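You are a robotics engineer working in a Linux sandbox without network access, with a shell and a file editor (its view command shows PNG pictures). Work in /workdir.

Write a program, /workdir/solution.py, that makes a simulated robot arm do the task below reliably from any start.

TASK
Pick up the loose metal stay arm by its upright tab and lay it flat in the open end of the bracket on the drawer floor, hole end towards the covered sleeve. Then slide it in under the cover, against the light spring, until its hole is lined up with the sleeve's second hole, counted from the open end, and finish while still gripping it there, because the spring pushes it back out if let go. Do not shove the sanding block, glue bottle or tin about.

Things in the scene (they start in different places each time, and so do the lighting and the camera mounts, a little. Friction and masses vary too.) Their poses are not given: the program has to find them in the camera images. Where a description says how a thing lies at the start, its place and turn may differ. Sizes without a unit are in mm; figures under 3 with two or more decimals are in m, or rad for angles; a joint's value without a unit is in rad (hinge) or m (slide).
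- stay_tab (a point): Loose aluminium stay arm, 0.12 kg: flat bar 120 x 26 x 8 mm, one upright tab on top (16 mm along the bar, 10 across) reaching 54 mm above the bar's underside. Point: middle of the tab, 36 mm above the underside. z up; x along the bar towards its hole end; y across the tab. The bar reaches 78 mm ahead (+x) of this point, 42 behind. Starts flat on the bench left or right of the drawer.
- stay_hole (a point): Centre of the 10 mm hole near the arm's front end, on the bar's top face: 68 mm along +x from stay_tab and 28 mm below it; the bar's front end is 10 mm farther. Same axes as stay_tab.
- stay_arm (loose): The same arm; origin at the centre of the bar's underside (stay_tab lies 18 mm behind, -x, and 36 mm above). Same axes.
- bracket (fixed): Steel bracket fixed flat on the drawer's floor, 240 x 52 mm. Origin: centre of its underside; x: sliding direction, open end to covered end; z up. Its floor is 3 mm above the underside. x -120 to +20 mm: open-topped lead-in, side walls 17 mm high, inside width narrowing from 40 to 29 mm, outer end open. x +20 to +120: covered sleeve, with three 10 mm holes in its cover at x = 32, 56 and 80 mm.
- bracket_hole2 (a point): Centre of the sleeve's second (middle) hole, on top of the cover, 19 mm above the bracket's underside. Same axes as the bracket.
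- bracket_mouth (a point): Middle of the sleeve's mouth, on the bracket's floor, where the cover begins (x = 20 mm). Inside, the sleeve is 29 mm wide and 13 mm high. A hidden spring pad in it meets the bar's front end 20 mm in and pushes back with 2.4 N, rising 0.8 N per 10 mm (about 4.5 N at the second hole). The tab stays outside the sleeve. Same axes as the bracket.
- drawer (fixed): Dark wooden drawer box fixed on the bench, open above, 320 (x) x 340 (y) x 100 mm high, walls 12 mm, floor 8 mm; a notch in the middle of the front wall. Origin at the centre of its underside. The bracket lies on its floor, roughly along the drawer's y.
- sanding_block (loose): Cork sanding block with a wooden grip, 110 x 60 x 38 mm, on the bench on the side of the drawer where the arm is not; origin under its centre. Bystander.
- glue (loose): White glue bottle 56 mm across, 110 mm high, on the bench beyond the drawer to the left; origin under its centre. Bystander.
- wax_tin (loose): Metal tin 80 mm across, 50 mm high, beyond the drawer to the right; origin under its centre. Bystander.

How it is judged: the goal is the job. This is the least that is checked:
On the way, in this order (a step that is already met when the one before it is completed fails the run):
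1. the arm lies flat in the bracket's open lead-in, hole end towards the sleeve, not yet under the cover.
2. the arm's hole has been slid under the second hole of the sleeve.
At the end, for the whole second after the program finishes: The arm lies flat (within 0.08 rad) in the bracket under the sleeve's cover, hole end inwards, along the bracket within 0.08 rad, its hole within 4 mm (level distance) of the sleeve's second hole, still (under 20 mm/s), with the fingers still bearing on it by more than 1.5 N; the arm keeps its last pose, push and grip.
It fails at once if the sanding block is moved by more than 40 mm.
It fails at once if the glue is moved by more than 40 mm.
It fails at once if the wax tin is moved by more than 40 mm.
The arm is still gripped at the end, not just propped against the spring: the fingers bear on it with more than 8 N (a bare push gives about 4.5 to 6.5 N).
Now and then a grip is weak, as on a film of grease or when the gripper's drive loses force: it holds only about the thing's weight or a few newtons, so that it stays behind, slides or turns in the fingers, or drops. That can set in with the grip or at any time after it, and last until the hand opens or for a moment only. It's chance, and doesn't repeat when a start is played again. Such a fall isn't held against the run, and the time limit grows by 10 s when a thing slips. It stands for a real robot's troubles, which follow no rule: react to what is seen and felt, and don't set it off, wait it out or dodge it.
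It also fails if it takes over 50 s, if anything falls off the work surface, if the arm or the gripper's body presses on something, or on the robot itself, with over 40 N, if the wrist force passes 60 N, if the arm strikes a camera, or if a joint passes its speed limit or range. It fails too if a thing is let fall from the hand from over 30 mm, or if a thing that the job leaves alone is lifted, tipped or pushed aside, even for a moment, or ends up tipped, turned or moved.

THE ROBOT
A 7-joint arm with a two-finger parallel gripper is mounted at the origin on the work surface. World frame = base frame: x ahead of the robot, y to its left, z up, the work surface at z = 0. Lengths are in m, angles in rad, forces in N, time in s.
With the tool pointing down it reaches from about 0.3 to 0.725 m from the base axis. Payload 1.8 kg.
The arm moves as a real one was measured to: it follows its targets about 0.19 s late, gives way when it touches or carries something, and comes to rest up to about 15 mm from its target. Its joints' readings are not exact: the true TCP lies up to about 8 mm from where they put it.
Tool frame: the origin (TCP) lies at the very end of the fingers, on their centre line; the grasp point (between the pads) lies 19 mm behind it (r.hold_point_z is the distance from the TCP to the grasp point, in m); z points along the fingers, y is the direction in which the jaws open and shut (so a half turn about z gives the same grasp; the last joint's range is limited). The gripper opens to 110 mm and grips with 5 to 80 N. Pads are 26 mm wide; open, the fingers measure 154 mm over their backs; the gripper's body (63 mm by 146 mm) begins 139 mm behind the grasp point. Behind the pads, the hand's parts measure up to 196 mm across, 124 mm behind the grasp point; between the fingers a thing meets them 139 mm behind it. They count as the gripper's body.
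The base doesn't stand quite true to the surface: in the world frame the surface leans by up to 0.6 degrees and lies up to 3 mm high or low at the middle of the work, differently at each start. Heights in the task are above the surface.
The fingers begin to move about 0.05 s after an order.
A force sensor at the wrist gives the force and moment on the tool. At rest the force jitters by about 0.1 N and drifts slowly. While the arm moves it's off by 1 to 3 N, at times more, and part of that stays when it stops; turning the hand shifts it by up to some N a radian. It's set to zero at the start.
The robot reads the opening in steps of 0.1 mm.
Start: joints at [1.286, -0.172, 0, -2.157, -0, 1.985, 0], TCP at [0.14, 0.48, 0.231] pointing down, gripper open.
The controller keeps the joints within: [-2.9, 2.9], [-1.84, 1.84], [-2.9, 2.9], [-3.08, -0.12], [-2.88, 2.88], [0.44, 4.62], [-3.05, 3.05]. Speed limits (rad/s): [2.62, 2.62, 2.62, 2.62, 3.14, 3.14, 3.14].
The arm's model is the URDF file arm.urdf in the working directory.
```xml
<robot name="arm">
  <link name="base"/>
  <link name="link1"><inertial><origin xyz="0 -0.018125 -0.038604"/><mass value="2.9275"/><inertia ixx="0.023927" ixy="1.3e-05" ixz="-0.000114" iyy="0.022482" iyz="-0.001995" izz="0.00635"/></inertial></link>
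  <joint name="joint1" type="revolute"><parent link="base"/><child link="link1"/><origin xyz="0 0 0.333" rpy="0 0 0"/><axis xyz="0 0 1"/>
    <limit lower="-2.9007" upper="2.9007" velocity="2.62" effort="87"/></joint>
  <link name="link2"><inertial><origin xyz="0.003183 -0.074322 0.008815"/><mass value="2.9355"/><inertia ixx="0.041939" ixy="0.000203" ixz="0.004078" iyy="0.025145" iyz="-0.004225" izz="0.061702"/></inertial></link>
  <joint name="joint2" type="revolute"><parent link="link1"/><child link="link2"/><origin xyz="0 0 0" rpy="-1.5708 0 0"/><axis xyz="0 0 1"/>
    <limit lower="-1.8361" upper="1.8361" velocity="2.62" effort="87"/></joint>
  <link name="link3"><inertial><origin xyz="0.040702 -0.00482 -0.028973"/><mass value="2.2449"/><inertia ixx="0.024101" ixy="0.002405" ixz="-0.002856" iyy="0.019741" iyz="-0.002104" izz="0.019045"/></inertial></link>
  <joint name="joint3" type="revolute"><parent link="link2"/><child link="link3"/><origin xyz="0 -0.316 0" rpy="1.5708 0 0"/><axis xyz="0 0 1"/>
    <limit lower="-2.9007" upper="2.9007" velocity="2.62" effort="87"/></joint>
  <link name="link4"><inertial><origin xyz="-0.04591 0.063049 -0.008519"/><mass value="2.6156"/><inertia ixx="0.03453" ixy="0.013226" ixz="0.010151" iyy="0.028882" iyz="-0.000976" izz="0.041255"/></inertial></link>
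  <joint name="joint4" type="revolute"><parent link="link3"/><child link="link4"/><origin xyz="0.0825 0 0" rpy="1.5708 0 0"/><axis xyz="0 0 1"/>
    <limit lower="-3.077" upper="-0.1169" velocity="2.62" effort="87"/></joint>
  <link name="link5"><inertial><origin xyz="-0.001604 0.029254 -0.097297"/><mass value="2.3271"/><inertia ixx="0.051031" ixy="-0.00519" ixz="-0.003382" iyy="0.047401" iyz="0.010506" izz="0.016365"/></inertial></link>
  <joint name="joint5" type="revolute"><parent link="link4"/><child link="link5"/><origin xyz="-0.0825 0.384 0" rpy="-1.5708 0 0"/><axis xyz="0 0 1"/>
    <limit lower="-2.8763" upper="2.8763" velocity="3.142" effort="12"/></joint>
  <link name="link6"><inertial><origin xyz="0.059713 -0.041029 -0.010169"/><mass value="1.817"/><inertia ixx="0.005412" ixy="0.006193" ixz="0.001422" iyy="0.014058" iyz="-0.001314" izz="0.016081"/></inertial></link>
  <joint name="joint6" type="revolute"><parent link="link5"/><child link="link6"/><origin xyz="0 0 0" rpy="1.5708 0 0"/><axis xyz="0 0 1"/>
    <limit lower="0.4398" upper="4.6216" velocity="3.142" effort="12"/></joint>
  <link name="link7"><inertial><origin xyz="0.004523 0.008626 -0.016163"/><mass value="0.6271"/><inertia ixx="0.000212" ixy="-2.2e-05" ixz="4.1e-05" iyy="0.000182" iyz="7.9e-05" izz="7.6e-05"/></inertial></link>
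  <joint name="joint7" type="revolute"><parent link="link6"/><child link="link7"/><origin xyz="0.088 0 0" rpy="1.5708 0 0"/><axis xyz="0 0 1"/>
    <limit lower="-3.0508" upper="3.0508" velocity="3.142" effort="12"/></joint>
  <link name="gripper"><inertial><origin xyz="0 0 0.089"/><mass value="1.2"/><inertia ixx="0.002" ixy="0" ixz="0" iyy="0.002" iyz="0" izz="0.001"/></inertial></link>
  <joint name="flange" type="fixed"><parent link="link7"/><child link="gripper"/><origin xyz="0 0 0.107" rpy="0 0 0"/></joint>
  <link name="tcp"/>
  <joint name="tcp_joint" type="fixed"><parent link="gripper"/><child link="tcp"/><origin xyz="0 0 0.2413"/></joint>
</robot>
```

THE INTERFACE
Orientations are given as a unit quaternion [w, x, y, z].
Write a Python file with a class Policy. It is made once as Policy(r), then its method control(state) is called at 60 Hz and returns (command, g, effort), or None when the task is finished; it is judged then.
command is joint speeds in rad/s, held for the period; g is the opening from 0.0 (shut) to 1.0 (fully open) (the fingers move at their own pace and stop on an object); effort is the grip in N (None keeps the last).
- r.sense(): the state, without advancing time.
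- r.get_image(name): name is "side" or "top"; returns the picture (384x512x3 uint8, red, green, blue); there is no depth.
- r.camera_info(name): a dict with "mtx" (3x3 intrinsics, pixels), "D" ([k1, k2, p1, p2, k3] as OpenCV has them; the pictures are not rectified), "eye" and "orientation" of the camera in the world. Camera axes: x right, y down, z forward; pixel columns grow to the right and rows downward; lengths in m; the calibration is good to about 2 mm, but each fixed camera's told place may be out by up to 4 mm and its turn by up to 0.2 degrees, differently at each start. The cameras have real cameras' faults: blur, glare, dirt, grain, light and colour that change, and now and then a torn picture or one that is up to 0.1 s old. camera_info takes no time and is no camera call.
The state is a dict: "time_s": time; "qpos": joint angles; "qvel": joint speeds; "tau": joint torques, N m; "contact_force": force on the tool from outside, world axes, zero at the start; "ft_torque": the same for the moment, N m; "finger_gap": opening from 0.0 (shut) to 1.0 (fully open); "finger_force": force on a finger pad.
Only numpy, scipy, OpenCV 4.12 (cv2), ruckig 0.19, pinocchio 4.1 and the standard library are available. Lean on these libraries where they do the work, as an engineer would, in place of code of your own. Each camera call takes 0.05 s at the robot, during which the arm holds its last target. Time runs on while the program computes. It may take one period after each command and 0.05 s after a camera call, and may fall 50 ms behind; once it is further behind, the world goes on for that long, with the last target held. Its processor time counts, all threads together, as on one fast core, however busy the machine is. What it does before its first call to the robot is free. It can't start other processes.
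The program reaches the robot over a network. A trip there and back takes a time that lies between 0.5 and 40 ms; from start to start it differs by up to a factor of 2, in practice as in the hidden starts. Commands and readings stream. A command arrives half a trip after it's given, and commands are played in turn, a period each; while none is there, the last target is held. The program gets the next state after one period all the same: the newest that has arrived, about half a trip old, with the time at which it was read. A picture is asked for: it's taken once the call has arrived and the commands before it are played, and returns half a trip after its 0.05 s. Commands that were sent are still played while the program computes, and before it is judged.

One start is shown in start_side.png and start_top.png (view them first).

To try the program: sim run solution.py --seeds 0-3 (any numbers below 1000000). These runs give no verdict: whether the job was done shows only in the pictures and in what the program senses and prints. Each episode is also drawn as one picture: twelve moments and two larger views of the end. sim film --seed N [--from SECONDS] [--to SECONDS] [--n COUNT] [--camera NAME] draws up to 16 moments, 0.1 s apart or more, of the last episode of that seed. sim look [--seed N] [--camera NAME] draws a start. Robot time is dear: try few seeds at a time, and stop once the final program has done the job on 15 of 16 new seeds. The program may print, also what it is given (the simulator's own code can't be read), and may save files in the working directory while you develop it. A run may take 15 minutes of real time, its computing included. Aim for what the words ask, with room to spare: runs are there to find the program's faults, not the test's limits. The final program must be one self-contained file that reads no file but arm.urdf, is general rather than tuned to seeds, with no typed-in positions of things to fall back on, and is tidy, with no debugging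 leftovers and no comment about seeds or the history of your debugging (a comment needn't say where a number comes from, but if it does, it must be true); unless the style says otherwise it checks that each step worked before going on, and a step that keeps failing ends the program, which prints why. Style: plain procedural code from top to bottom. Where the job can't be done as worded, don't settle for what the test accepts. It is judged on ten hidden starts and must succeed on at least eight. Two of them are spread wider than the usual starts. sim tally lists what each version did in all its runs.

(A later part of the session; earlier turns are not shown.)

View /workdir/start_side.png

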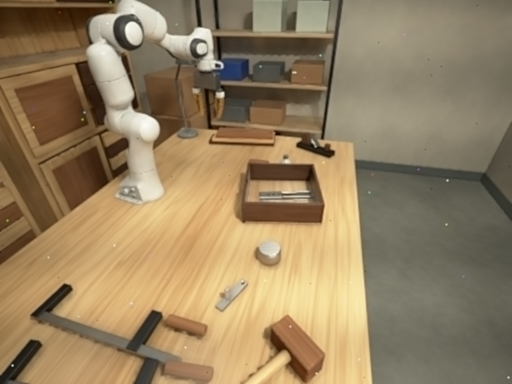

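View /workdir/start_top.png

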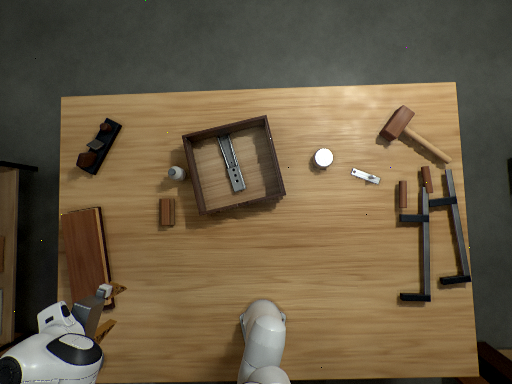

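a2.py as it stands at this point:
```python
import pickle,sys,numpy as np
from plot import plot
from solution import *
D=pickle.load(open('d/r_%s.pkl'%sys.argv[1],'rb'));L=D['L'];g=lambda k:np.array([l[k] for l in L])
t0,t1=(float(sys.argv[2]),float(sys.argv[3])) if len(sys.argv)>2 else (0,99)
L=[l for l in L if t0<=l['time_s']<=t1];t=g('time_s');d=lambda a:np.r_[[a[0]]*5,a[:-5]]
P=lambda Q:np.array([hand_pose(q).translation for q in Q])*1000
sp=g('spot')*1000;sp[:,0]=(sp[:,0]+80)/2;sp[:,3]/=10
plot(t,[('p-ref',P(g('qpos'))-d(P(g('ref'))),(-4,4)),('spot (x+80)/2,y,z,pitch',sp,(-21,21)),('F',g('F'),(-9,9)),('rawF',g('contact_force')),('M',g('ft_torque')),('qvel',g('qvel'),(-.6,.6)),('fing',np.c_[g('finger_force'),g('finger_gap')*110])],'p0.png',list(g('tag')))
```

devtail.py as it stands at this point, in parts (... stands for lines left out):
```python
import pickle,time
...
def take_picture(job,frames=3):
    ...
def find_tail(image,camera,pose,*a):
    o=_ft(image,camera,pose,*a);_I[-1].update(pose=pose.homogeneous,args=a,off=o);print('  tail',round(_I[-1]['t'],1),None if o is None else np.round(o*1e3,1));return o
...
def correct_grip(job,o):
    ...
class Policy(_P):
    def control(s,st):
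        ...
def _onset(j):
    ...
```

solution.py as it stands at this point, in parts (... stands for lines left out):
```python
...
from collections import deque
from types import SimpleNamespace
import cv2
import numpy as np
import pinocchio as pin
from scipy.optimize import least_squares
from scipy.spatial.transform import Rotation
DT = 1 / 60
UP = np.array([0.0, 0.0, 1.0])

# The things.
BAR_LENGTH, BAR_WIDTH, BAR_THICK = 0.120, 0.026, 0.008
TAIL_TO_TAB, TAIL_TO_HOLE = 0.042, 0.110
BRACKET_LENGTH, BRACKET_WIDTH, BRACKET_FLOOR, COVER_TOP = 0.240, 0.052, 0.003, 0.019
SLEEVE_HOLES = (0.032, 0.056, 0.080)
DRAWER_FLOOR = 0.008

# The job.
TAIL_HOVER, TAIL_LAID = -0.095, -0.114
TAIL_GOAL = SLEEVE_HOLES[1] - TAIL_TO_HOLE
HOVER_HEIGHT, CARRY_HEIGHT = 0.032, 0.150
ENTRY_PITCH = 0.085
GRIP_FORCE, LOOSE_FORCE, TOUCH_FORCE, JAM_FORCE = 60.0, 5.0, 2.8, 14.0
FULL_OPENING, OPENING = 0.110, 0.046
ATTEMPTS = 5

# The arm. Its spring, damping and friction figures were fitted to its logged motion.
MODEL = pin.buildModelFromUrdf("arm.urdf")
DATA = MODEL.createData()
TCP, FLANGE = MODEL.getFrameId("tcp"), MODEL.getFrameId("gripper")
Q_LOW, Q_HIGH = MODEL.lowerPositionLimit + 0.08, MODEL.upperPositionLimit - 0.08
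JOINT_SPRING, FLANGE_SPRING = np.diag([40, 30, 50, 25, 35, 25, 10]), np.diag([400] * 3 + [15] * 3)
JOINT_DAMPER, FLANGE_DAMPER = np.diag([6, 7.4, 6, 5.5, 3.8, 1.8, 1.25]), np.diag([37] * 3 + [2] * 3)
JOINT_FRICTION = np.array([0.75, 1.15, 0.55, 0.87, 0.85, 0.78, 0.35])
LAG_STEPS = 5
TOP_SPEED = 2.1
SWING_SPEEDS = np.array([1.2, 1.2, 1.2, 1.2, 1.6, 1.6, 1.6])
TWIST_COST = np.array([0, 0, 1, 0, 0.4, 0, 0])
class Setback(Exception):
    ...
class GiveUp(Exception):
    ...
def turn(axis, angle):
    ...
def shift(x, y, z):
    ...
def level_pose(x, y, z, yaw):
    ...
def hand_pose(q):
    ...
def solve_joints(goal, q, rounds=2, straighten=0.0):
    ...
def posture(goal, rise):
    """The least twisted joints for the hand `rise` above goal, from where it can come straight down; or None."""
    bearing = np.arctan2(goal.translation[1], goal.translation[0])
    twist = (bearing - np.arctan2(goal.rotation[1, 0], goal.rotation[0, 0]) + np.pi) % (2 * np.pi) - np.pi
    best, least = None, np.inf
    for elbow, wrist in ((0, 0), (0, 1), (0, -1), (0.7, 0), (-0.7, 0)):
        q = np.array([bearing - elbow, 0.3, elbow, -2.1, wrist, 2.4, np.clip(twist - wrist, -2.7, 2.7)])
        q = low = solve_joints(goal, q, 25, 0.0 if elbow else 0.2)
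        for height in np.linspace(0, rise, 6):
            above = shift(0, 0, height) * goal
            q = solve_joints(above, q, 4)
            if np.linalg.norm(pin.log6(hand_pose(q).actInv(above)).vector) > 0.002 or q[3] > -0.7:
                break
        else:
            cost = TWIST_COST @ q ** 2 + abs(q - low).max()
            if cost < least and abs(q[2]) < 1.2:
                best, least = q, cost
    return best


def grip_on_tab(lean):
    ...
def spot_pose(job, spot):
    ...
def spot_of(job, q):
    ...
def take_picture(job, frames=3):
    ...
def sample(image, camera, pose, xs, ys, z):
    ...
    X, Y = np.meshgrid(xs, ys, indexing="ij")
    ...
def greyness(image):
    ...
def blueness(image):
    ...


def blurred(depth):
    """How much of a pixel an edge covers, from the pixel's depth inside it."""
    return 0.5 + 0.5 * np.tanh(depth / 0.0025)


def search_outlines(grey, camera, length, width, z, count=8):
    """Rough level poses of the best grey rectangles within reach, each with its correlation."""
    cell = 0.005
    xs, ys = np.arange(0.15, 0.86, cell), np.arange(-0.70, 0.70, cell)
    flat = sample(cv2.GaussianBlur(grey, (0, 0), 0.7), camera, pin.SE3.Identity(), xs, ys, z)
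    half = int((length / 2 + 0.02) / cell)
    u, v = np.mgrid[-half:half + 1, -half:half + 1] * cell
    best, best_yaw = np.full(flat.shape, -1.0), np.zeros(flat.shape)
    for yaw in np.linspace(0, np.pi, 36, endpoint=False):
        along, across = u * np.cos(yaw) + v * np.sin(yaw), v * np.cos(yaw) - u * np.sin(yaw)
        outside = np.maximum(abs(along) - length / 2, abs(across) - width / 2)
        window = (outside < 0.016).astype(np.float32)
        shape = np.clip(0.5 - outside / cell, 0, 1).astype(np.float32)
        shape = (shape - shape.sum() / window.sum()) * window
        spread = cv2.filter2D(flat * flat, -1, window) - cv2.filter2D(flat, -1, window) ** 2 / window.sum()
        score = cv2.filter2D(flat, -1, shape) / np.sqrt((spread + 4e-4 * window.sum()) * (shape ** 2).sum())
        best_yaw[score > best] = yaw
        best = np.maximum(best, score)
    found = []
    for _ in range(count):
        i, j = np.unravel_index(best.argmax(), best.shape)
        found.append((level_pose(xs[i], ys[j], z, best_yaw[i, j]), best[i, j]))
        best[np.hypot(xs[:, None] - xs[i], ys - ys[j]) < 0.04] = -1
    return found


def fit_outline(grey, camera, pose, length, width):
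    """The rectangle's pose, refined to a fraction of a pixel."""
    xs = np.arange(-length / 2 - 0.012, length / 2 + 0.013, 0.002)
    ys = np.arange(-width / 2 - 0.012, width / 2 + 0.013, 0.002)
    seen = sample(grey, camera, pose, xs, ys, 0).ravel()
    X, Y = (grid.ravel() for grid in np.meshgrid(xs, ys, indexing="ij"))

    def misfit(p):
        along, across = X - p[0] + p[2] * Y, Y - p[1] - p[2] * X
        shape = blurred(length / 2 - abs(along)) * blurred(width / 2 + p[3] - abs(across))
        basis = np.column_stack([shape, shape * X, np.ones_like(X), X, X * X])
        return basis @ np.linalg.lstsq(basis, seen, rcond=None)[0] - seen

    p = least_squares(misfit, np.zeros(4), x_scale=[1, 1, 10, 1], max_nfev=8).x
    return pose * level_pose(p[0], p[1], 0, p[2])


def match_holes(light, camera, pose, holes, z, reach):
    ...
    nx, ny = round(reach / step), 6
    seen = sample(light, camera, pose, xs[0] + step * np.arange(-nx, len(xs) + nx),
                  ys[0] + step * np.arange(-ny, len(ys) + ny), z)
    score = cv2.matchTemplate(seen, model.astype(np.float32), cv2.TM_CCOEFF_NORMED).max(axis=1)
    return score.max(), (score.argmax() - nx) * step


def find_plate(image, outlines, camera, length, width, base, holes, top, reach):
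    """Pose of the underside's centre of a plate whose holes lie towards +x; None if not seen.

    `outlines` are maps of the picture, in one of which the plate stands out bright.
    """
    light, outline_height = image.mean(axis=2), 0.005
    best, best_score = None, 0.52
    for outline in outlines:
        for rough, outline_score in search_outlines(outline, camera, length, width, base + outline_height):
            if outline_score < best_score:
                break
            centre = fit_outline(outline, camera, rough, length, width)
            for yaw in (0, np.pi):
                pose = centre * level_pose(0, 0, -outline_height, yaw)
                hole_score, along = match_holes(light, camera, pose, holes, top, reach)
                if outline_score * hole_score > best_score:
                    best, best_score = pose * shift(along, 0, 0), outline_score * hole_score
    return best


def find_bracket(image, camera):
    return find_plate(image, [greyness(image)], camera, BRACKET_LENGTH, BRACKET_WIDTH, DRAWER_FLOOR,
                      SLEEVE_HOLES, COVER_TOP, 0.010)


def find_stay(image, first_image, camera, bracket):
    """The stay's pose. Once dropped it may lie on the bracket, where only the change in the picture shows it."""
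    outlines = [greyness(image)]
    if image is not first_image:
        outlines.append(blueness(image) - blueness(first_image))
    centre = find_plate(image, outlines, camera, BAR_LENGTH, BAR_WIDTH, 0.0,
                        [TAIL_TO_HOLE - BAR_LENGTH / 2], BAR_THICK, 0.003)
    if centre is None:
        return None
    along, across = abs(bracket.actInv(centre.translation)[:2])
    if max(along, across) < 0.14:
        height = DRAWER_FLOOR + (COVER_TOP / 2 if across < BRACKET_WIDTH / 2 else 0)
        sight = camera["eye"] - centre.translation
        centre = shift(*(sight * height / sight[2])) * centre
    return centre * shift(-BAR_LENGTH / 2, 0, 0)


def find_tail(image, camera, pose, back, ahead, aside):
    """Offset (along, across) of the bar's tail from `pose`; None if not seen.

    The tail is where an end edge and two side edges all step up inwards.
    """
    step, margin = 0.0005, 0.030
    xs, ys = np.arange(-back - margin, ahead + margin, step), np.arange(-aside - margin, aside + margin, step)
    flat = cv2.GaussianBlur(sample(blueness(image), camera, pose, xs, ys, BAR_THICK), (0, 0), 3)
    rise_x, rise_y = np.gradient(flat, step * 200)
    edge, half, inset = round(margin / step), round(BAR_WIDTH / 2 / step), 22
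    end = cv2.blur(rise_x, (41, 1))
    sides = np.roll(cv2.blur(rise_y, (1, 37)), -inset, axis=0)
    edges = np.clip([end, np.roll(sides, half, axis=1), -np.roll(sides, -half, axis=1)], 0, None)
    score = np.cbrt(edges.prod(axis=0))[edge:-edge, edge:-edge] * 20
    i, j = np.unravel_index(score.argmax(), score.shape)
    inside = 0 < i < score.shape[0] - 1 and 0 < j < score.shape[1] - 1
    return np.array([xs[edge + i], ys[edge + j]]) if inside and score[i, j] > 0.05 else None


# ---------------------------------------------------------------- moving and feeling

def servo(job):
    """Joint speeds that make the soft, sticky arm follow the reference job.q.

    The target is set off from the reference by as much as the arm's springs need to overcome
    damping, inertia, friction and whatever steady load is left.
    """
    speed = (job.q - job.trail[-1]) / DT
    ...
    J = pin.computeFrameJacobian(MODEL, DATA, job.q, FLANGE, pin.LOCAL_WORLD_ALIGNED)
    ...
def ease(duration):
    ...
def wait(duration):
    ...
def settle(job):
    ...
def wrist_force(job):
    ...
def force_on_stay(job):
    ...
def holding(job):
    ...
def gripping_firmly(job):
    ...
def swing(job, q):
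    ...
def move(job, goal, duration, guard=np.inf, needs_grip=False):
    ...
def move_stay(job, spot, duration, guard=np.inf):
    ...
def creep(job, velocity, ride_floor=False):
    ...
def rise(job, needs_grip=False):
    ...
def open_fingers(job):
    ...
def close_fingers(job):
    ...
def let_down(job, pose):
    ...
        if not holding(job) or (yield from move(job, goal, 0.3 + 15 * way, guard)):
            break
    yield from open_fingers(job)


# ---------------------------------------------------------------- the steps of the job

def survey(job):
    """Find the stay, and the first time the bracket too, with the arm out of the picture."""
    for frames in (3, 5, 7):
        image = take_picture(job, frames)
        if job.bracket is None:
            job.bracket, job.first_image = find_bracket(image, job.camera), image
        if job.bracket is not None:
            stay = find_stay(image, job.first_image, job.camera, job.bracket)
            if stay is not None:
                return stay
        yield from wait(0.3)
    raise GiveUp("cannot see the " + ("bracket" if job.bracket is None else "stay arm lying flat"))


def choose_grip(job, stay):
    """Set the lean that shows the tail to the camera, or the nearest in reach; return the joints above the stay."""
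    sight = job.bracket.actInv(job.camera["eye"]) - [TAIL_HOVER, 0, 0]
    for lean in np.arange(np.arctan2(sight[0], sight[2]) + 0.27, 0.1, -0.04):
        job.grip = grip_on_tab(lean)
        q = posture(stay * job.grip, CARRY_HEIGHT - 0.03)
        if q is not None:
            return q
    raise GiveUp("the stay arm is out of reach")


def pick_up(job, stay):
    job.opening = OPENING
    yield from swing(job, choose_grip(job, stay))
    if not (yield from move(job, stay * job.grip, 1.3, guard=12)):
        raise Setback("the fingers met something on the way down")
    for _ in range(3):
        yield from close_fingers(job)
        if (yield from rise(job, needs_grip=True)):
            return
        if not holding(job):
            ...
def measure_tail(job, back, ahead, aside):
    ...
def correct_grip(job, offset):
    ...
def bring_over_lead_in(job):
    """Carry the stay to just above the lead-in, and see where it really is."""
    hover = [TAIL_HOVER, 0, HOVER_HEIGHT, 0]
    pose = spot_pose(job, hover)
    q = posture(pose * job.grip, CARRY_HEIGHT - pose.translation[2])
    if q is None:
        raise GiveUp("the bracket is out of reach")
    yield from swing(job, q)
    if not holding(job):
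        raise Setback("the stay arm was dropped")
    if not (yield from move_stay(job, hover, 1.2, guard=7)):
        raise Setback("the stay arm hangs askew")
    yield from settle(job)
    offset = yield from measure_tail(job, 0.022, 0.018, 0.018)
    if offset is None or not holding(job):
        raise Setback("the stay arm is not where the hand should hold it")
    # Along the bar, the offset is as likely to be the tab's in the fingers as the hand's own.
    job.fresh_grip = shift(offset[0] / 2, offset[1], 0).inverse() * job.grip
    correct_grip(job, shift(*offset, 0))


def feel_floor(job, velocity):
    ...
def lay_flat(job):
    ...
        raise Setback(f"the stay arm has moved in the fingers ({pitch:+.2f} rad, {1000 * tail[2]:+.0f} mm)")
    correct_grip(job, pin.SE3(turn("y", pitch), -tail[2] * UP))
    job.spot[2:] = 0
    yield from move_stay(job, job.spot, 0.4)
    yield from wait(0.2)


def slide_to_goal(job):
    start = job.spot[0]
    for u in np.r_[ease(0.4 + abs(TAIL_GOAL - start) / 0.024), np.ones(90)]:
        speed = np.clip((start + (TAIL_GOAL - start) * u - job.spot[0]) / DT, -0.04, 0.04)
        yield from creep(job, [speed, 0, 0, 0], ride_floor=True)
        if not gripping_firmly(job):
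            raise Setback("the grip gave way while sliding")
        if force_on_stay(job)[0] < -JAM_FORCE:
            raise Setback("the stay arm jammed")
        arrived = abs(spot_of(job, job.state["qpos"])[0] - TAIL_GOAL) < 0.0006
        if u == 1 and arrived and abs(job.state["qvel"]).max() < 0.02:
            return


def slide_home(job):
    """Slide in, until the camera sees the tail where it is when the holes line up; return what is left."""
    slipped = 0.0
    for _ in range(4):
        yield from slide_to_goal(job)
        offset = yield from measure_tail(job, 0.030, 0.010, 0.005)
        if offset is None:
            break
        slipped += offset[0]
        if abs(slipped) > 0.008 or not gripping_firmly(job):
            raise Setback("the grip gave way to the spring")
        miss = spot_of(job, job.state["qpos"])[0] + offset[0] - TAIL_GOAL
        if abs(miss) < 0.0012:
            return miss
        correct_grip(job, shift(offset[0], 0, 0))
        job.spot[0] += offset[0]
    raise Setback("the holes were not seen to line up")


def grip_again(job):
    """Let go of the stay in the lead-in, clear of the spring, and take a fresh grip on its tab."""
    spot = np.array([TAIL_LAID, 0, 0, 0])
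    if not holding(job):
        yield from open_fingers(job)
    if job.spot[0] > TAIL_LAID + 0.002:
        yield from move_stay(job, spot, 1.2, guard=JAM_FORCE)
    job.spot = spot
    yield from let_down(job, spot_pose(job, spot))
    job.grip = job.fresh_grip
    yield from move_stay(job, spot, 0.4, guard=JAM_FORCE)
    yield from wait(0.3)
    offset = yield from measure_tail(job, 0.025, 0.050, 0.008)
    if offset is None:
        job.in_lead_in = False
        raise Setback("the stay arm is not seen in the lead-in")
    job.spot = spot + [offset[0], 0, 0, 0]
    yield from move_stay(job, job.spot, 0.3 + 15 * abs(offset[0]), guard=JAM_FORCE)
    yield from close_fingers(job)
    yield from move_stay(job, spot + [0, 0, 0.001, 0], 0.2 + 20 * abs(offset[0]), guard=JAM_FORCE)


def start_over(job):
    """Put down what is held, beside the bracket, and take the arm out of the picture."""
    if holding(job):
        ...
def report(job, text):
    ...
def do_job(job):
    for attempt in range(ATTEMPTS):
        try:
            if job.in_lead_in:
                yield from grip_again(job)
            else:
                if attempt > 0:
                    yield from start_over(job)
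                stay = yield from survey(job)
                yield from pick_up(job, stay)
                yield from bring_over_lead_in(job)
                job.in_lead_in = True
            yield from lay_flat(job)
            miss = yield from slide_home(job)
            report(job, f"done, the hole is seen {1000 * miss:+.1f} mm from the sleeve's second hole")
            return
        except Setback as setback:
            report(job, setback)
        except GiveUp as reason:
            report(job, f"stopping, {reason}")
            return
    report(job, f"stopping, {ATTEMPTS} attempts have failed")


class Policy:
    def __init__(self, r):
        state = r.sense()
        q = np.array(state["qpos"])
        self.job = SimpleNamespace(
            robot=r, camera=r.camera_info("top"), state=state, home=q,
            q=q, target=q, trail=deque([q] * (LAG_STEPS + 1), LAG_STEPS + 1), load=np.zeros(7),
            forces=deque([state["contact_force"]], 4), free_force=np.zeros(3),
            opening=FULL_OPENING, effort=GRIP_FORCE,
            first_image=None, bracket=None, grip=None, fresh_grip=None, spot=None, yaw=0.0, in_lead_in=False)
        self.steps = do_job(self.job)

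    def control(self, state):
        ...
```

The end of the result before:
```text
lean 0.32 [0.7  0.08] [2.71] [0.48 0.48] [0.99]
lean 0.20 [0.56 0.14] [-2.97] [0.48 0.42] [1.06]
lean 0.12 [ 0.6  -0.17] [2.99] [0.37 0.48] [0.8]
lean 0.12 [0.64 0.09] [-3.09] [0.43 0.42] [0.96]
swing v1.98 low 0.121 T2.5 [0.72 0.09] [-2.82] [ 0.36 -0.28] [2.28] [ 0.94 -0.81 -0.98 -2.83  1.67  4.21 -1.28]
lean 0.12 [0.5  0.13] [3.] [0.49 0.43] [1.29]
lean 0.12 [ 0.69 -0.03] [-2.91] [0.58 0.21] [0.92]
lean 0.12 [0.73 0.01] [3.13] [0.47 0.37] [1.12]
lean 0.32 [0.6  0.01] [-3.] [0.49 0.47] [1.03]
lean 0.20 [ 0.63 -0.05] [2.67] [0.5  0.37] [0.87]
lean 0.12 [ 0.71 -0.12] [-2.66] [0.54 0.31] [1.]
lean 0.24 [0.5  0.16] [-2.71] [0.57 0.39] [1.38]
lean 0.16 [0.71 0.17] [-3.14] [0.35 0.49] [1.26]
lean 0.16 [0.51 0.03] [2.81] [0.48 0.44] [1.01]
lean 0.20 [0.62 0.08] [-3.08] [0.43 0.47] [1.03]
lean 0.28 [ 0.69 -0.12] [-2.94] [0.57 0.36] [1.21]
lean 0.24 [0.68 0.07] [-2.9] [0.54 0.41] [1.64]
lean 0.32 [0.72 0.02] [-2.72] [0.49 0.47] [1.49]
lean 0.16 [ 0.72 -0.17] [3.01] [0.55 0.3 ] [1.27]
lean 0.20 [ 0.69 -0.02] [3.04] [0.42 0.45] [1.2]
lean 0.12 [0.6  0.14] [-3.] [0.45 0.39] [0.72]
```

```bash
cd /workdir; python3 - <<'E'
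s=open('solution.py').read()
def rep(a,b):
    global s
    assert a in s,a
    s=s.replace(a,b)
rep("abs(q[2]) < 1.2:","abs(q[2]) < 1.2 and q[5] < 3.6:")
rep('''    for lean in np.arange(np.arctan2(sight[0], sight[2]) + 0.27, 0.1, -0.04):
        job.grip = grip_on_tab(lean)
''','''    wanted = np.arctan2(sight[0], sight[2]) + 0.27
    for lean in np.arange(wanted, 0.0, -0.05):
        job.grip, job.tail_hidden = grip_on_tab(lean), lean < wanted - 0.07
''')
rep('''hangs askew")
''','''hangs askew")
    if job.tail_hidden:
        raise Setback("the grip that was in reach hides the tail, so another is needed")
''')
rep("fresh_grip=None, spot","fresh_grip=None, tail_hidden=False, spot")
open('solution.py','w').write(s)
E
cat > inject.py <<'E'

_P2=Policy
class Policy(_P2):
    t0=None;n=0
    def control(s,st):
        j=s.job;tag=_L[-1]['tag'] if _L else '';sp=_L[-1]['spot'] if _L else None;t=st['time_s']
        if s.t0 is None:
            if tag=='bring/swing':s.n+=1
            hit={'carry':s.n==25,'carry2':s.n==75,'hover':tag=='bring/settl','rise':tag=='pick_/rise' and sp[2]>.03,'slide':tag.startswith('slide') and sp[0]>-.068,'lay':tag=='lay_f/move_' and sp[2]<.024,'hidden':False}[MODE]
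            if hit:s.t0=t;print('  inject',MODE,round(t,1))
            if MODE=='hidden' and tag=='bring/swing':j.tail_hidden=True;s.t0=-9
        dur=.12 if MODE=='slide' else .35
        if MODE=='slide' and s.t0 is not None and t<s.t0+.6:st=dict(st,finger_force=60.,finger_gap=.068)
        out=_P2.control(s,st)
        if out is not None and s.t0 is not None and t<s.t0+dur:out=(out[0],.0125/.11 if MODE=='slide' else .016/.11,out[2])
        return out
E
cat > goi.sh <<'E'
(cat solution.py devtail.py inject.py; echo "MODE='$1'") > dev_$1.py; sim run dev_$1.py --seeds $2 | grep -v '^  printed' | sed 's/(forces smoothed.*limit)//'
E
sh goi.sh carry 16; sh goi.sh hover 17; sh goi.sh slide 18; sh goi.sh hidden 19; sh goi.sh carry2 20
```

```text
seed 16: ran (15.82 s, 2.35 s of it while the program computed)
  peaks : {'wrist_N': 2.77, 'joint_speed': 0.42}
      inject carry 6.3
      8.2 s: the stay arm was dropped.
     14.5 s: stopping, cannot see the stay arm lying flat.
      log 44441_2895 
seed 16 drawn, picture: /workdir/pics/film_30_16.png
1 run
seed 17: ran (28.42 s, 0.62 s of it while the program computed)
  peaks : {'wrist_N': 9.99, 'joint_speed': 0.41}
      inject hover 9.1
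      tail 9.8 [ 2.5 -9.5]
     13.0 s: the stay arm has moved in the fingers (+0.03 rad, +17 mm).
      tail 15.1 [-8.  3.]
      floor z -0.3 pitch -0.008 yaw 0.000
      tail 26.0 [-2.5  1.5]
      tail 26.8 [0.  1.5]
     27.1 s: done, the hole is seen +0.5 mm from the sleeve's second hole.
      log 46668_976 spring onset->end 28.4 mm (26) step -1.6 N; end F [-4.9 -0.2  0.9] gap 7.2
seed 17 drawn, picture: /workdir/pics/film_31_17.png
1 run
seed 18: ran (31.26 s, 0.73 s of it while the program computed)
  peaks : {'wrist_N': 4.5, 'joint_speed': 0.41}
      tail 8.8 [ 0.  -0.5]
      floor z 0.2 pitch -0.009 yaw 0.009
      inject slide 15.9
     16.6 s: the grip gave way while sliding.
      tail 19.3 [ 0.5 -3. ]
      floor z 0.0 pitch -0.002 yaw 0.010
      tail 28.9 [-1.  0.]
      tail 29.6 [0. 0.]
     29.9 s: done, the hole is seen -0.0 mm from the sleeve's second hole.
      log 44016_3044 spring onset->end 26.4 mm (26) step -2.5 N; end F [-4.5 -0.4  0.9] gap 7.5
seed 18 drawn, picture: /workdir/pics/film_32_18.png
1 run
seed 19: ran (37.56 s, 1.1 s of it while the program computed)
  peaks : {'wrist_N': 4.48, 'joint_speed': 0.44}
      5.5 s: the grip went weak on lifting.
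     11.6 s: the grip that was in reach hides the tail, so another is needed.
      tail 26.0 [ 2.5 -4.5]
      floor z 0.4 pitch -0.009 yaw 0.000
      tail 35.2 [-1.5  1. ]
      tail 35.9 [0.  0.5]
     36.2 s: done, the hole is seen -0.3 mm from the sleeve's second hole.
      log 45588_2626 spring onset->end 25.4 mm (26) step -1.8 N; end F [-4.2 -0.8  1.4] gap 6.0
seed 19 drawn, picture: /workdir/pics/film_33_19.png
1 run
seed 20: ran (27.13 s, 3.78 s of it while the program computed)
  peaks : {'wrist_N': 3.36, 'joint_speed': 0.43}
      inject carry2 7.9
      8.2 s: the stay arm was dropped.
     18.3 s: the fingers did not close on the tab.
     25.8 s: stopping, cannot see the stay arm lying flat.
      log 45527_1318 
seed 20 drawn, picture: /workdir/pics/film_34_20.png
1 run
```

```bash
cd /workdir; cat > a5.py <<'E'
import pickle,sys,numpy as np,cv2
R=[]
for k in sys.argv[1:]:
    D=pickle.load(open('d/r_%s.pkl'%k,'rb'));I=[i for i in D['I'] if 'pose' not in i]
    R.append(np.hstack([cv2.resize(i['top'][70:280,100:420,::-1],None,fx=2,fy=2,interpolation=cv2.INTER_CUBIC) for i in (I[0],I[1],I[-1])]))
cv2.imwrite('z1.png',np.vstack(R).clip(0,255).astype('u1'))
E
python3 a5.py 44441_2895 45527_1318;python3 a2.py 46668_976 8 28
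```

View /workdir/z1.png

View /workdir/pics/film_34_20.png

View /workdir/pics/film_30_16.png

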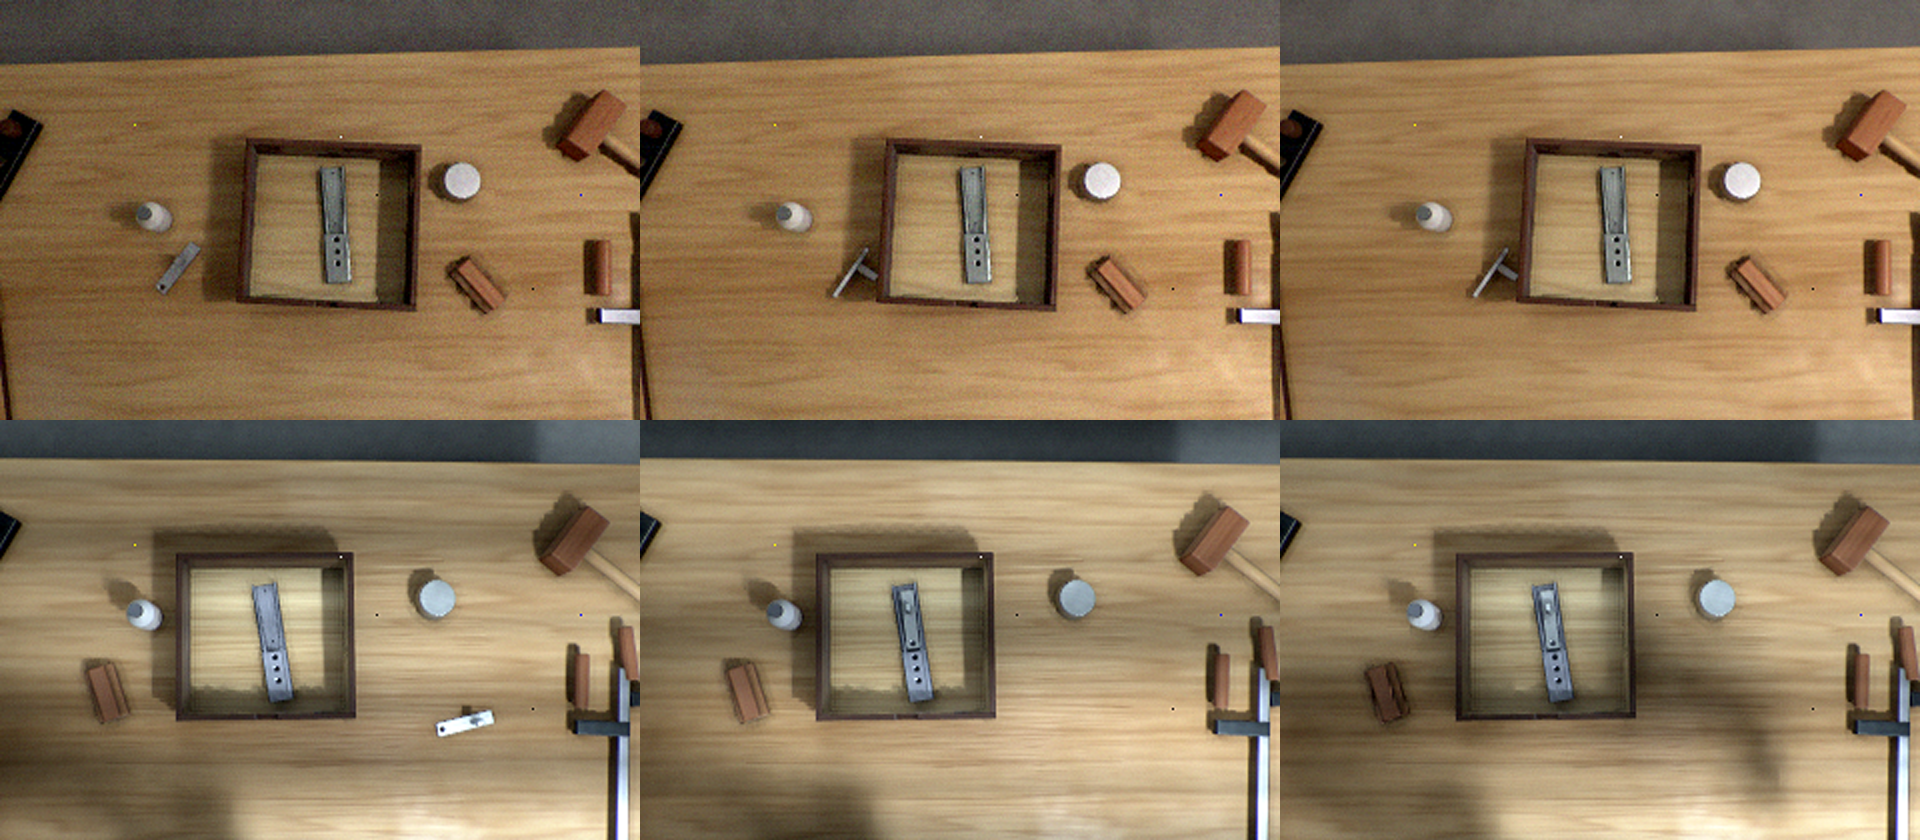

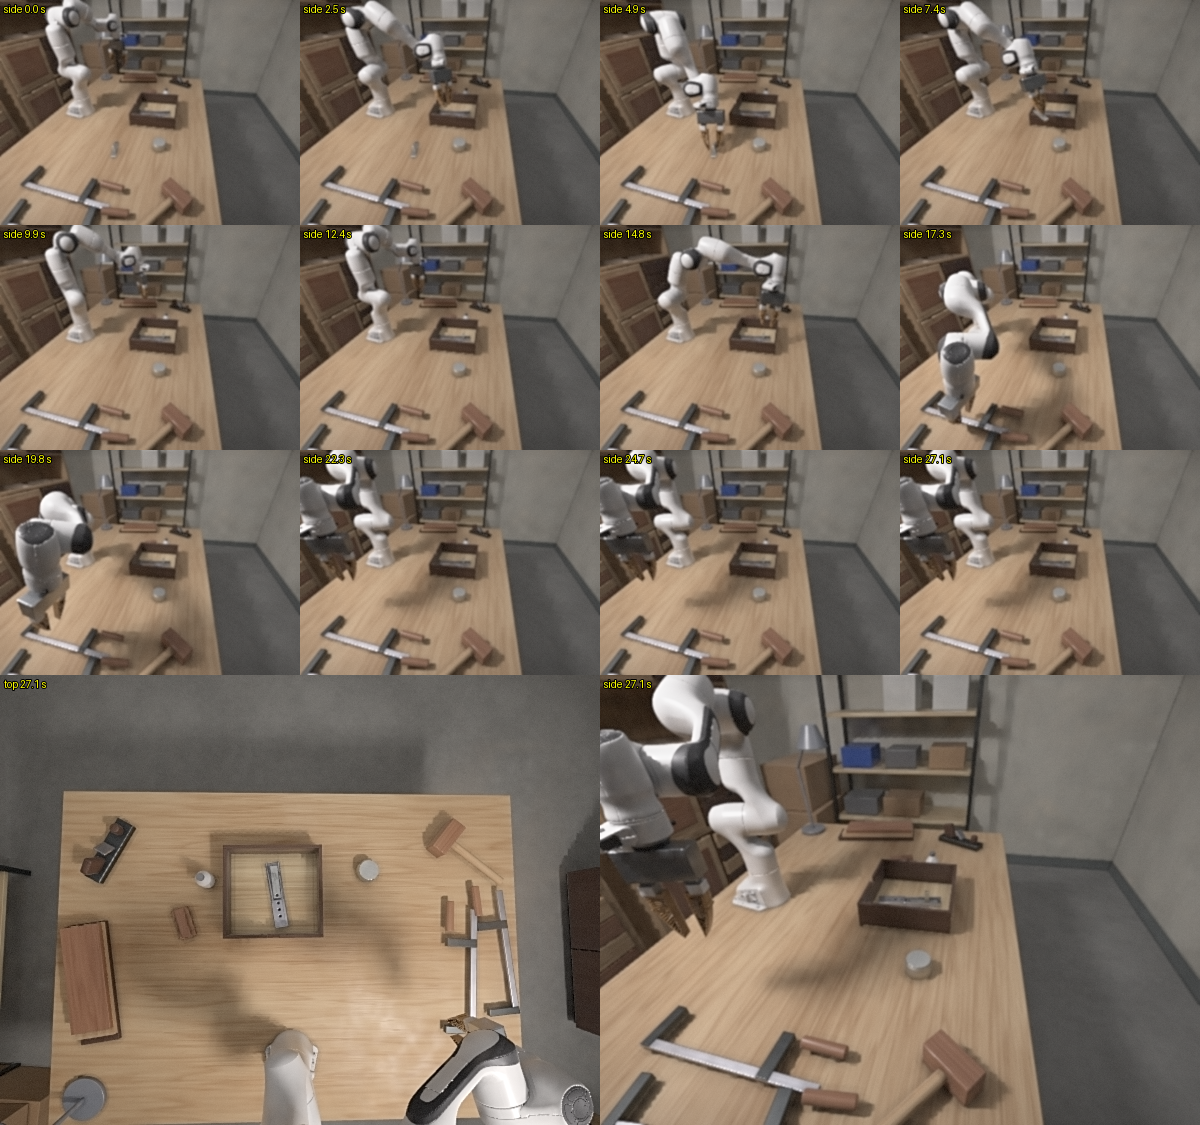

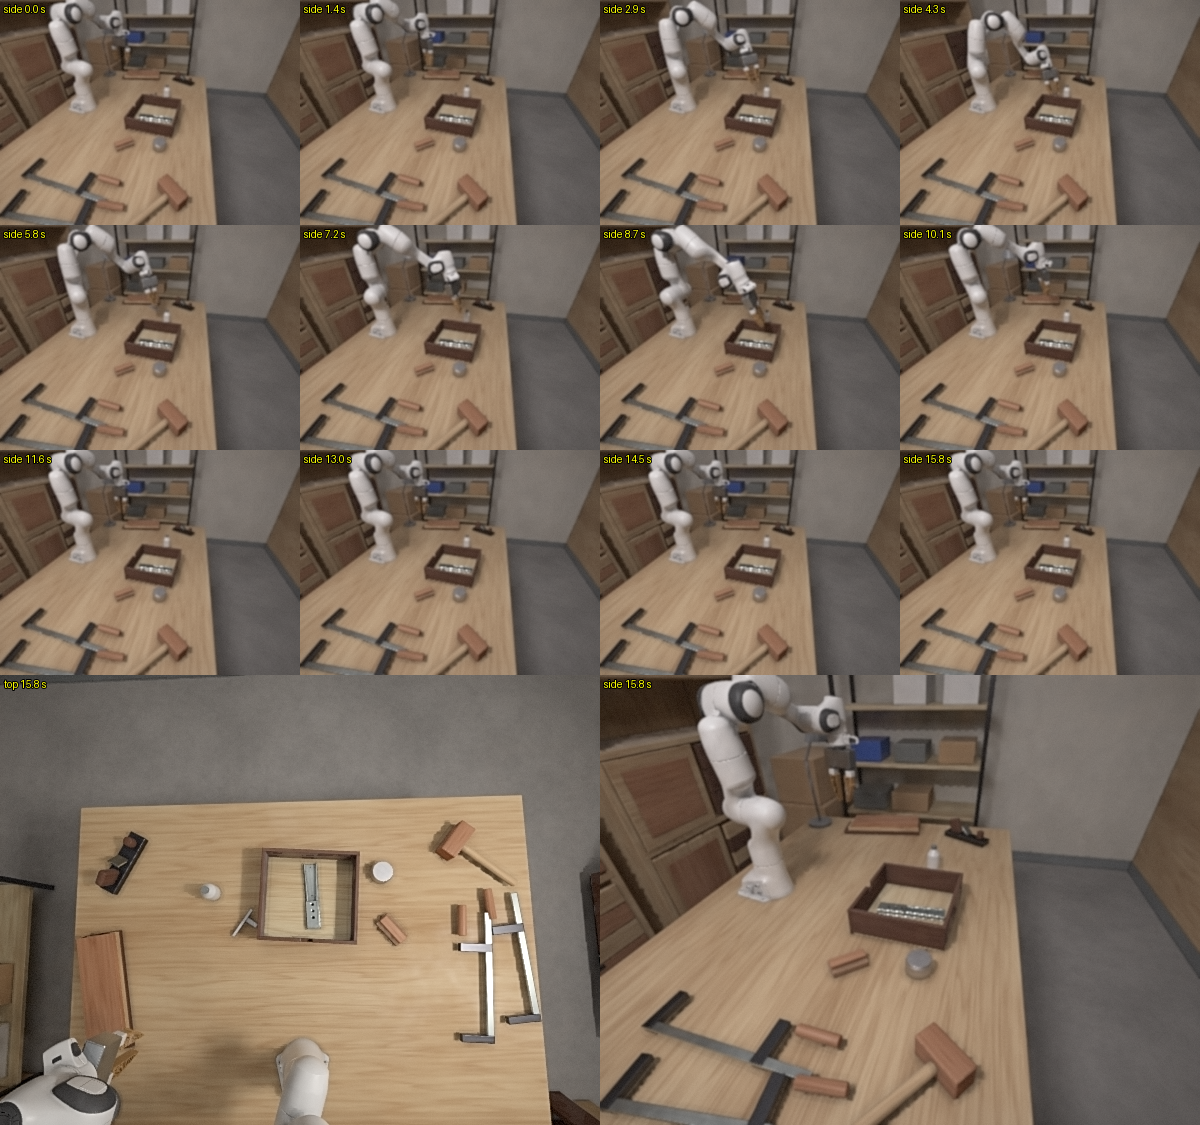

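```bash
cd /workdir; python3 - <<'E'
s=open('solution.py').read()
def rep(a,b):
    global s
    assert a in s,a
    s=s.replace(a,b)
rep('''def search_outlines(grey, camera, length, width, z, count=8):
    """Rough level poses of the best grey rectangles within reach, each with its correlation."""
    cell = 0.005
    xs, ys = np.arange(0.15, 0.86, cell), np.arange(-0.70, 0.70, cell)
    flat = sample(cv2.GaussianBlur(grey, (0, 0), 0.7)''','''def search_outlines(outline, camera, area, length, width, z, count=8):
    """Rough level poses of the best bright rectangles in the area, each with its correlation."""
    cell = 0.005
    xs, ys = (np.arange(low, high, cell) for low, high in area.T)
    flat = sample(cv2.GaussianBlur(outline, (0, 0), 0.7)''')
rep("def fit_outline(grey, camera","def fit_outline(outline, camera");rep("seen = sample(grey, camera","seen = sample(outline, camera")
rep("def find_plate(image, outlines, camera, length","def find_plate(image, outlines, camera, area, length")
rep("search_outlines(outline, camera, length, width, base","search_outlines(outline, camera, area, length, width, base")
rep("[greyness(image)], camera, BRACKET_LENGTH","[greyness(image)], camera, WORKSPACE, BRACKET_LENGTH")
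rep("ATTEMPTS = 5","WORKSPACE = np.array([[0.15, -0.70], [0.86, 0.70]])\nATTEMPTS = 5")
a=s.index('def find_stay');b=s.index('def find_tail')
s=s[:a]+'''def find_stay(image, outlines, camera, area, bracket):
    """The stay's pose, lying flat on the bench, on the drawer's floor or across the bracket."""
    centre = find_plate(image, outlines, camera, area, BAR_LENGTH, BAR_WIDTH, 0.0,
                        [TAIL_TO_HOLE - BAR_LENGTH / 2], BAR_THICK, 0.003)
    if centre is None:
        return None
    along, across = abs(bracket.actInv(centre.translation)[:2])
    if max(along, across) < 0.14:
        height = DRAWER_FLOOR + (COVER_TOP / 2 if across < BRACKET_WIDTH / 2 else 0)
        sight = camera["eye"] - centre.translation
        centre = shift(*(sight * height / sight[2])) * centre
    return centre * shift(-BAR_LENGTH / 2, 0, 0)


'''+s[b:]
rep('''

# ---------------------------------------------------------------- moving''','''

def find_stay_in_lead_in(image, camera, bracket):
    """The pose of a stay that has fallen into the lead-in, where its outline is faint."""
    pose = bracket * shift(TAIL_LAID, 0, BRACKET_FLOOR)
    offset = find_tail(image, camera, pose, 0.020, 0.035, 0.008)
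    if offset is None:
        return None
    pose = pose * shift(*offset, 0) * level_pose(0, 0, 0, -offset[1] / BAR_LENGTH)
    return pose if match_holes(image.mean(axis=2), camera, pose, [TAIL_TO_HOLE], BAR_THICK, 0.003)[0] > 0.6 else None


# ---------------------------------------------------------------- moving''')
a=s.index('def survey');b=s.index('def choose_grip')
s=s[:a]+'''def survey(job):
    """Find the bracket and the stay at the start."""
    for frames in (3, 5, 7):
        image = job.first_image = take_picture(job, frames)
        job.bracket = find_bracket(image, job.camera)
        if job.bracket is not None:
            job.first_stay = find_stay(image, [greyness(image)], job.camera, WORKSPACE, job.bracket)
            if job.first_stay is not None:
                return job.first_stay
        yield from wait(0.3)
    raise GiveUp("cannot see the " + ("bracket" if job.bracket is None else "stay arm"))


def find_again(job):
    """Find the stay along the way it was carried, by its colour or by the change in the picture."""
    ends = np.array([job.first_stay.translation[:2], job.bracket.translation[:2]])
    area = np.array([ends.min(axis=0) - 0.2, ends.max(axis=0) + 0.2])
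    for frames in (5, 7):
        image = take_picture(job, frames)
        outlines = [greyness(image), blueness(image) - blueness(job.first_image)]
        stay = find_stay(image, outlines, job.camera, area, job.bracket)
        if stay is None:
            stay = find_stay_in_lead_in(image, job.camera, job.bracket)
        if stay is not None:
            return stay
        yield from wait(0.3)
    raise GiveUp("the stay arm is not seen lying flat")


'''+s[b:]
rep('''                if attempt > 0:
                    yield from start_over(job)
                stay = yield from survey(job)
''','''                if attempt == 0:
                    stay = yield from survey(job)
                else:
                    yield from start_over(job)
                    stay = yield from find_again(job)
''')
rep("first_image=None, bracket=None, grip","first_image=None, first_stay=None, bracket=None,\n            grip")
rep("DRAWER_FLOOR = 0.008","SPRING_PAD = 0.040\nDRAWER_FLOOR = 0.008")
a=s.index('def slide_to_goal');b=s.index('def grip_again')
s=s[:a]+'''def slide_to_goal(job):
    """Slide to where the holes should line up; return the place and the force along the bracket, period by period."""
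    start, trace = job.spot[0], []
    for u in np.r_[ease(0.4 + abs(TAIL_GOAL - start) / 0.024), np.ones(90)]:
        speed = np.clip((start + (TAIL_GOAL - start) * u - job.spot[0]) / DT, -0.04, 0.04)
        yield from creep(job, [speed, 0, 0, 0], ride_floor=True)
        if not gripping_firmly(job):
            raise Setback("the grip gave way while sliding")
        if force_on_stay(job)[0] < -JAM_FORCE:
            raise Setback("the stay arm jammed")
        along = spot_of(job, job.state["qpos"])[0]
        trace.append((along, job.state["contact_force"] @ job.bracket.rotation[:, 0]))
        if u == 1 and abs(along - TAIL_GOAL) < 0.0006 and abs(job.state["qvel"]).max() < 0.02:
            break
    return np.array(trace)


def offset_by_spring(trace):
    """How far the stay is ahead of where it is thought to be, from where it met the spring; None if not felt."""
    along, push = trace.T
    offsets = SPRING_PAD - BAR_LENGTH - along
    jump = np.convolve(push, np.repeat([-1 / 6, 1 / 6], 6), "same") * (abs(offsets) < 0.010)
    return offsets[jump.argmax()] if jump.max() > 1.0 else None


def slide_home(job):
    """Slide in until the holes line up; return the distance left.

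    The depth is both felt, where the spring sets in, and seen, at the tail. If the two agree
    they are averaged; if not, the stay has slipped since, and only what is seen counts.
    """
    felt, bias, slipped = None, 0.0, 0.0
    for round_number in range(4):
        trace = yield from slide_to_goal(job)
        seen = yield from measure_tail(job, 0.030, 0.010, 0.005)
        if seen is None:
            break
        felt = offset_by_spring(trace) if round_number == 0 else None
        if felt is not None and abs(felt - seen[0]) < 0.004:
            bias = (felt - seen[0]) / 2
        offset = seen[0] + bias
        slipped += offset
        if abs(slipped) > 0.008 or not gripping_firmly(job):
            raise Setback("the grip gave way to the spring")
        miss = spot_of(job, job.state["qpos"])[0] + offset - TAIL_GOAL
        if abs(miss) < 0.0011:
            return miss
        correct_grip(job, shift(offset, 0, 0))
        job.spot[0] += offset
    raise Setback("the holes were not seen to line up")


'''+s[b:]
rep("felt, bias, slipped = None, 0.0, 0.0","bias = slipped = 0.0")
rep("done, the hole is seen {1000 * miss:+.1f} mm from","done, the hole is measured {1000 * miss:+.1f} mm from")
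open('solution.py','w').write(s)
d=open('devtail.py').read()+'''
_os=offset_by_spring
def offset_by_spring(tr):
    o=_os(tr);print('  felt',None if o is None else round(o*1e3,1));return o
'''
d=d.replace("o=_ft(image,camera,pose,*a);_I","o=_ft(image,camera,pose,*a);_I")
open('devtail.py','w').write(d)
E
cat > t5.py <<'E'
from solution import *
import pickle,glob
np.set_printoptions(precision=3,suppress=True,linewidth=200)
for k in('44441_2895','45527_1318','45588_2626'):
    D=pickle.load(open('d/r_%s.pkl'%k,'rb'));I=[i['top'] for i in D['I'] if 'pose' not in i];cam=D['cam'];b=pin.SE3(D['br'])
    s0=find_stay(I[0],[greyness(I[0])],cam,WORKSPACE,b);e=np.array([s0.translation[:2],b.translation[:2]]);area=np.array([e.min(0)-.2,e.max(0)+.2])
    for im in I:
        a=find_stay(im,[greyness(im),blueness(im)-blueness(I[0])],cam,area,b);c=find_stay_in_lead_in(im,cam,b)
        print(k,[None if x is None else b.actInv(x).translation for x in(a,c)])
for f in glob.glob('d/r_*.pkl'):
    D=pickle.load(open(f,'rb'));b=pin.SE3(D['br'])
    print(f[4:-4],find_stay_in_lead_in(D['I'][0]['top'],D['cam'],b) is None,end=' ')
    S=[l for l in D['L'] if l['tag']=='slide/slide']
    if not S:print();continue
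    n=np.r_[np.where(np.diff([l['time_s'] for l in S])>.1)[0],len(S)][0];tr=np.array([(l['spot'][0],l['contact_force']@b.rotation[:,0]) for l in S[:n]])
    o=offset_by_spring(tr);v=[i['off'][0] for i in D['I'] if i.get('args')==(.03,.01,.005) and i['off'] is not None]
    print(None if o is None else round(o*1e3,1),np.array(v)*1e3)
E
python3 t5.py
```

```text
44441_2895 [array([ 0.024, -0.293, -0.008]), None]
44441_2895 [None, None]
44441_2895 [None, None]
44441_2895 [None, None]
45527_1318 [array([ 0.222,  0.427, -0.008]), array([-0.117,  0.   ,  0.003])]
45527_1318 [None, array([-0.106,  0.004,  0.003])]
45527_1318 [None, array([-0.107,  0.004,  0.003])]
45527_1318 [None, array([-0.107,  0.004,  0.003])]
45527_1318 [None, array([-0.107,  0.004,  0.003])]
45527_1318 [None, array([-0.107,  0.004,  0.003])]
45588_2626 [array([ 0.129, -0.28 , -0.008]), None]
45588_2626 [array([-0.095,  0.061,  0.   ]), array([-0.115, -0.002,  0.003])]
43902_2259 False -0.8 [-1.  0.]
46668_976 True -0.5 [-2.5  0. ]
44745_874 True -1.5 [1.]
43349_1537 True -0.0 [0.]
47156_1816 True -0.3 [0.5]
45605_895 True -2.5 [-1.  0.]
44645_2838 True -1.0 []
44290_86 True -2.1 [-1.  0.]
44016_3044 True 0.7 [-1.  0.]
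44125_1126 True 0.1 []
44441_2895 True 
42291_3000 True 0.5 [1.]
44210_1443 True -3.1 [-1.5 -1. ]
45527_1318 False 
47677_2802 True 0.3 [1.5]
43875_244 True -2.6 [-2.5  0. ]
46637_85 True 1.0 [0.5]
45588_2626 True -2.4 [-1.5  0. ]
47514_2443 True 0.2 [-0.5]
44035_976 True -0.8 [-1.5  0. ]
43432_1637 True -1.5 [0.]
```

```bash
cd /workdir; python3 - <<'E'
s=open('solution.py').read()
def rep(a,b):
    global s
    assert a in s,a
    s=s.replace(a,b)
rep('''def find_stay_in_lead_in(image, camera, bracket):
    """The pose of a stay that has fallen into the lead-in, where its outline is faint."""''','''def find_stay_in_lead_in(change, camera, bracket):
    """The pose of a stay that has fallen into the lead-in, where only its tail and its hole stand out."""''')
rep("find_tail(image, camera, pose, 0.020","find_tail(change, camera, pose, 0.020")
rep("match_holes(image.mean(axis=2), camera, pose, [TAIL_TO_HOLE], BAR_THICK, 0.003)[0] > 0.6","match_holes(change.mean(axis=2), camera, pose, [TAIL_TO_HOLE], BAR_THICK, 0.003)[0] > 0.5")
rep('''        outlines = [greyness(image), blueness(image) - blueness(job.first_image)]
        stay = find_stay(image, outlines, job.camera, area, job.bracket)
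''','''        change = 128 * (image + 10) / (job.first_image + 10)
        stay = find_stay(image, [greyness(image), blueness(change)], job.camera, area, job.bracket)
''')
rep("find_stay_in_lead_in(image, job.camera","find_stay_in_lead_in(change, job.camera")
open('solution.py','w').write(s)
t=open('t5.py').read().replace("c=find_stay_in_lead_in(im,","c=find_stay_in_lead_in(128*(im+10)/(I[0]+10),");t=t[:t.index("for f in glob")]
open('t5.py','w').write(t)
E
python3 t5.py; sh goi.sh carry2 20; sh goi.sh rise 21;  sh goi.sh lay 22; sh goi.sh carry 23
```

```text
44441_2895 [array([ 0.024, -0.293, -0.008]), None]
44441_2895 [None, array([-0.119,  0.004,  0.003])]
44441_2895 [None, None]
44441_2895 [None, None]
45527_1318 [array([ 0.222,  0.427, -0.008]), None]
45527_1318 [None, array([-0.108,  0.004,  0.003])]
45527_1318 [None, array([-0.108,  0.004,  0.003])]
45527_1318 [None, array([-0.108,  0.004,  0.003])]
45527_1318 [None, array([-0.108,  0.004,  0.003])]
45527_1318 [None, array([-0.108,  0.004,  0.003])]
45588_2626 [array([ 0.129, -0.28 , -0.008]), None]
45588_2626 [array([-0.095,  0.061,  0.   ]), None]
seed 20: ran (28.46 s, 0.82 s of it while the program computed)
  peaks : {'wrist_N': 4.48, 'joint_speed': 0.39}
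      inject carry2 7.7
      8.0 s: the stay arm was dropped.
      tail 10.8 [6. 4.]
      tail 18.2 [1.5 0.5]
      floor z 0.6 pitch -0.006 yaw 0.000
      tail 26.8 [0. 1.]
      felt 0.1
     27.1 s: done, the hole is measured -0.5 mm from the sleeve's second hole.
      log 45527_1318 spring onset->end 25.6 mm (26) step -1.9 N; end F [-4.4  0.4  1.1] gap 7.5
seed 20 drawn, picture: /workdir/pics/film_35_20.png
1 run
seed 21: ran (32.97 s, 0.94 s of it while the program computed)
  peaks : {'wrist_N': 4.58, 'joint_speed': 0.39}
      5.6 s: the grip went weak on lifting.
      inject rise 7.8
      7.8 s: the grip went weak on lifting.
     10.8 s: the fingers did not close on the tab.
      tail 22.2 [-1.5 -6. ]
      floor z -1.9 pitch -0.010 yaw 0.000
      tail 31.3 [1.5 1. ]
      felt -0.4
     31.6 s: done, the hole is measured +0.1 mm from the sleeve's second hole.
      log 47276_1009 spring onset->end 25.0 mm (26) step -1.9 N; end F [-4.6 -0.3  1.4] gap 5.9
seed 21 drawn, picture: /workdir/pics/film_36_21.png
1 run
seed 22: ran (31.69 s, 0.72 s of it while the program computed)
  peaks : {'wrist_N': 4.54, 'joint_speed': 0.45}
      tail 11.5 [ 8.5 -1.5]
      inject lay 12.4
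     12.8 s: the stay arm was dropped.
      tail 14.4 [0. 0.]
     18.2 s: the grip is weak.
      tail 19.7 [4.5 1. ]
      floor z 0.2 pitch -0.009 yaw 0.002
      tail 30.1 [-0.5 -0.5]
      felt -0.5
     30.3 s: done, the hole is measured -0.9 mm from the sleeve's second hole.
      log 44083_1934 spring onset->end 24.9 mm (26) step -1.7 N; end F [-4.8  0.4  1.6] gap 5.9
seed 22 drawn, picture: /workdir/pics/film_37_22.png
1 run
seed 23: ran (13.11 s, 0.97 s of it while the program computed)
  peaks : {'wrist_N': 2.54, 'joint_speed': 0.42}
      inject carry 6.4
      7.5 s: the stay arm was dropped.
      tail 10.2 [-17.5  -6. ]
      tail 10.9 [-19.5   2. ]
     11.8 s: stopping, the stay arm is not seen lying flat.
      log 44891_15 
seed 23 drawn, picture: /workdir/pics/film_38_23.png
1 run
```

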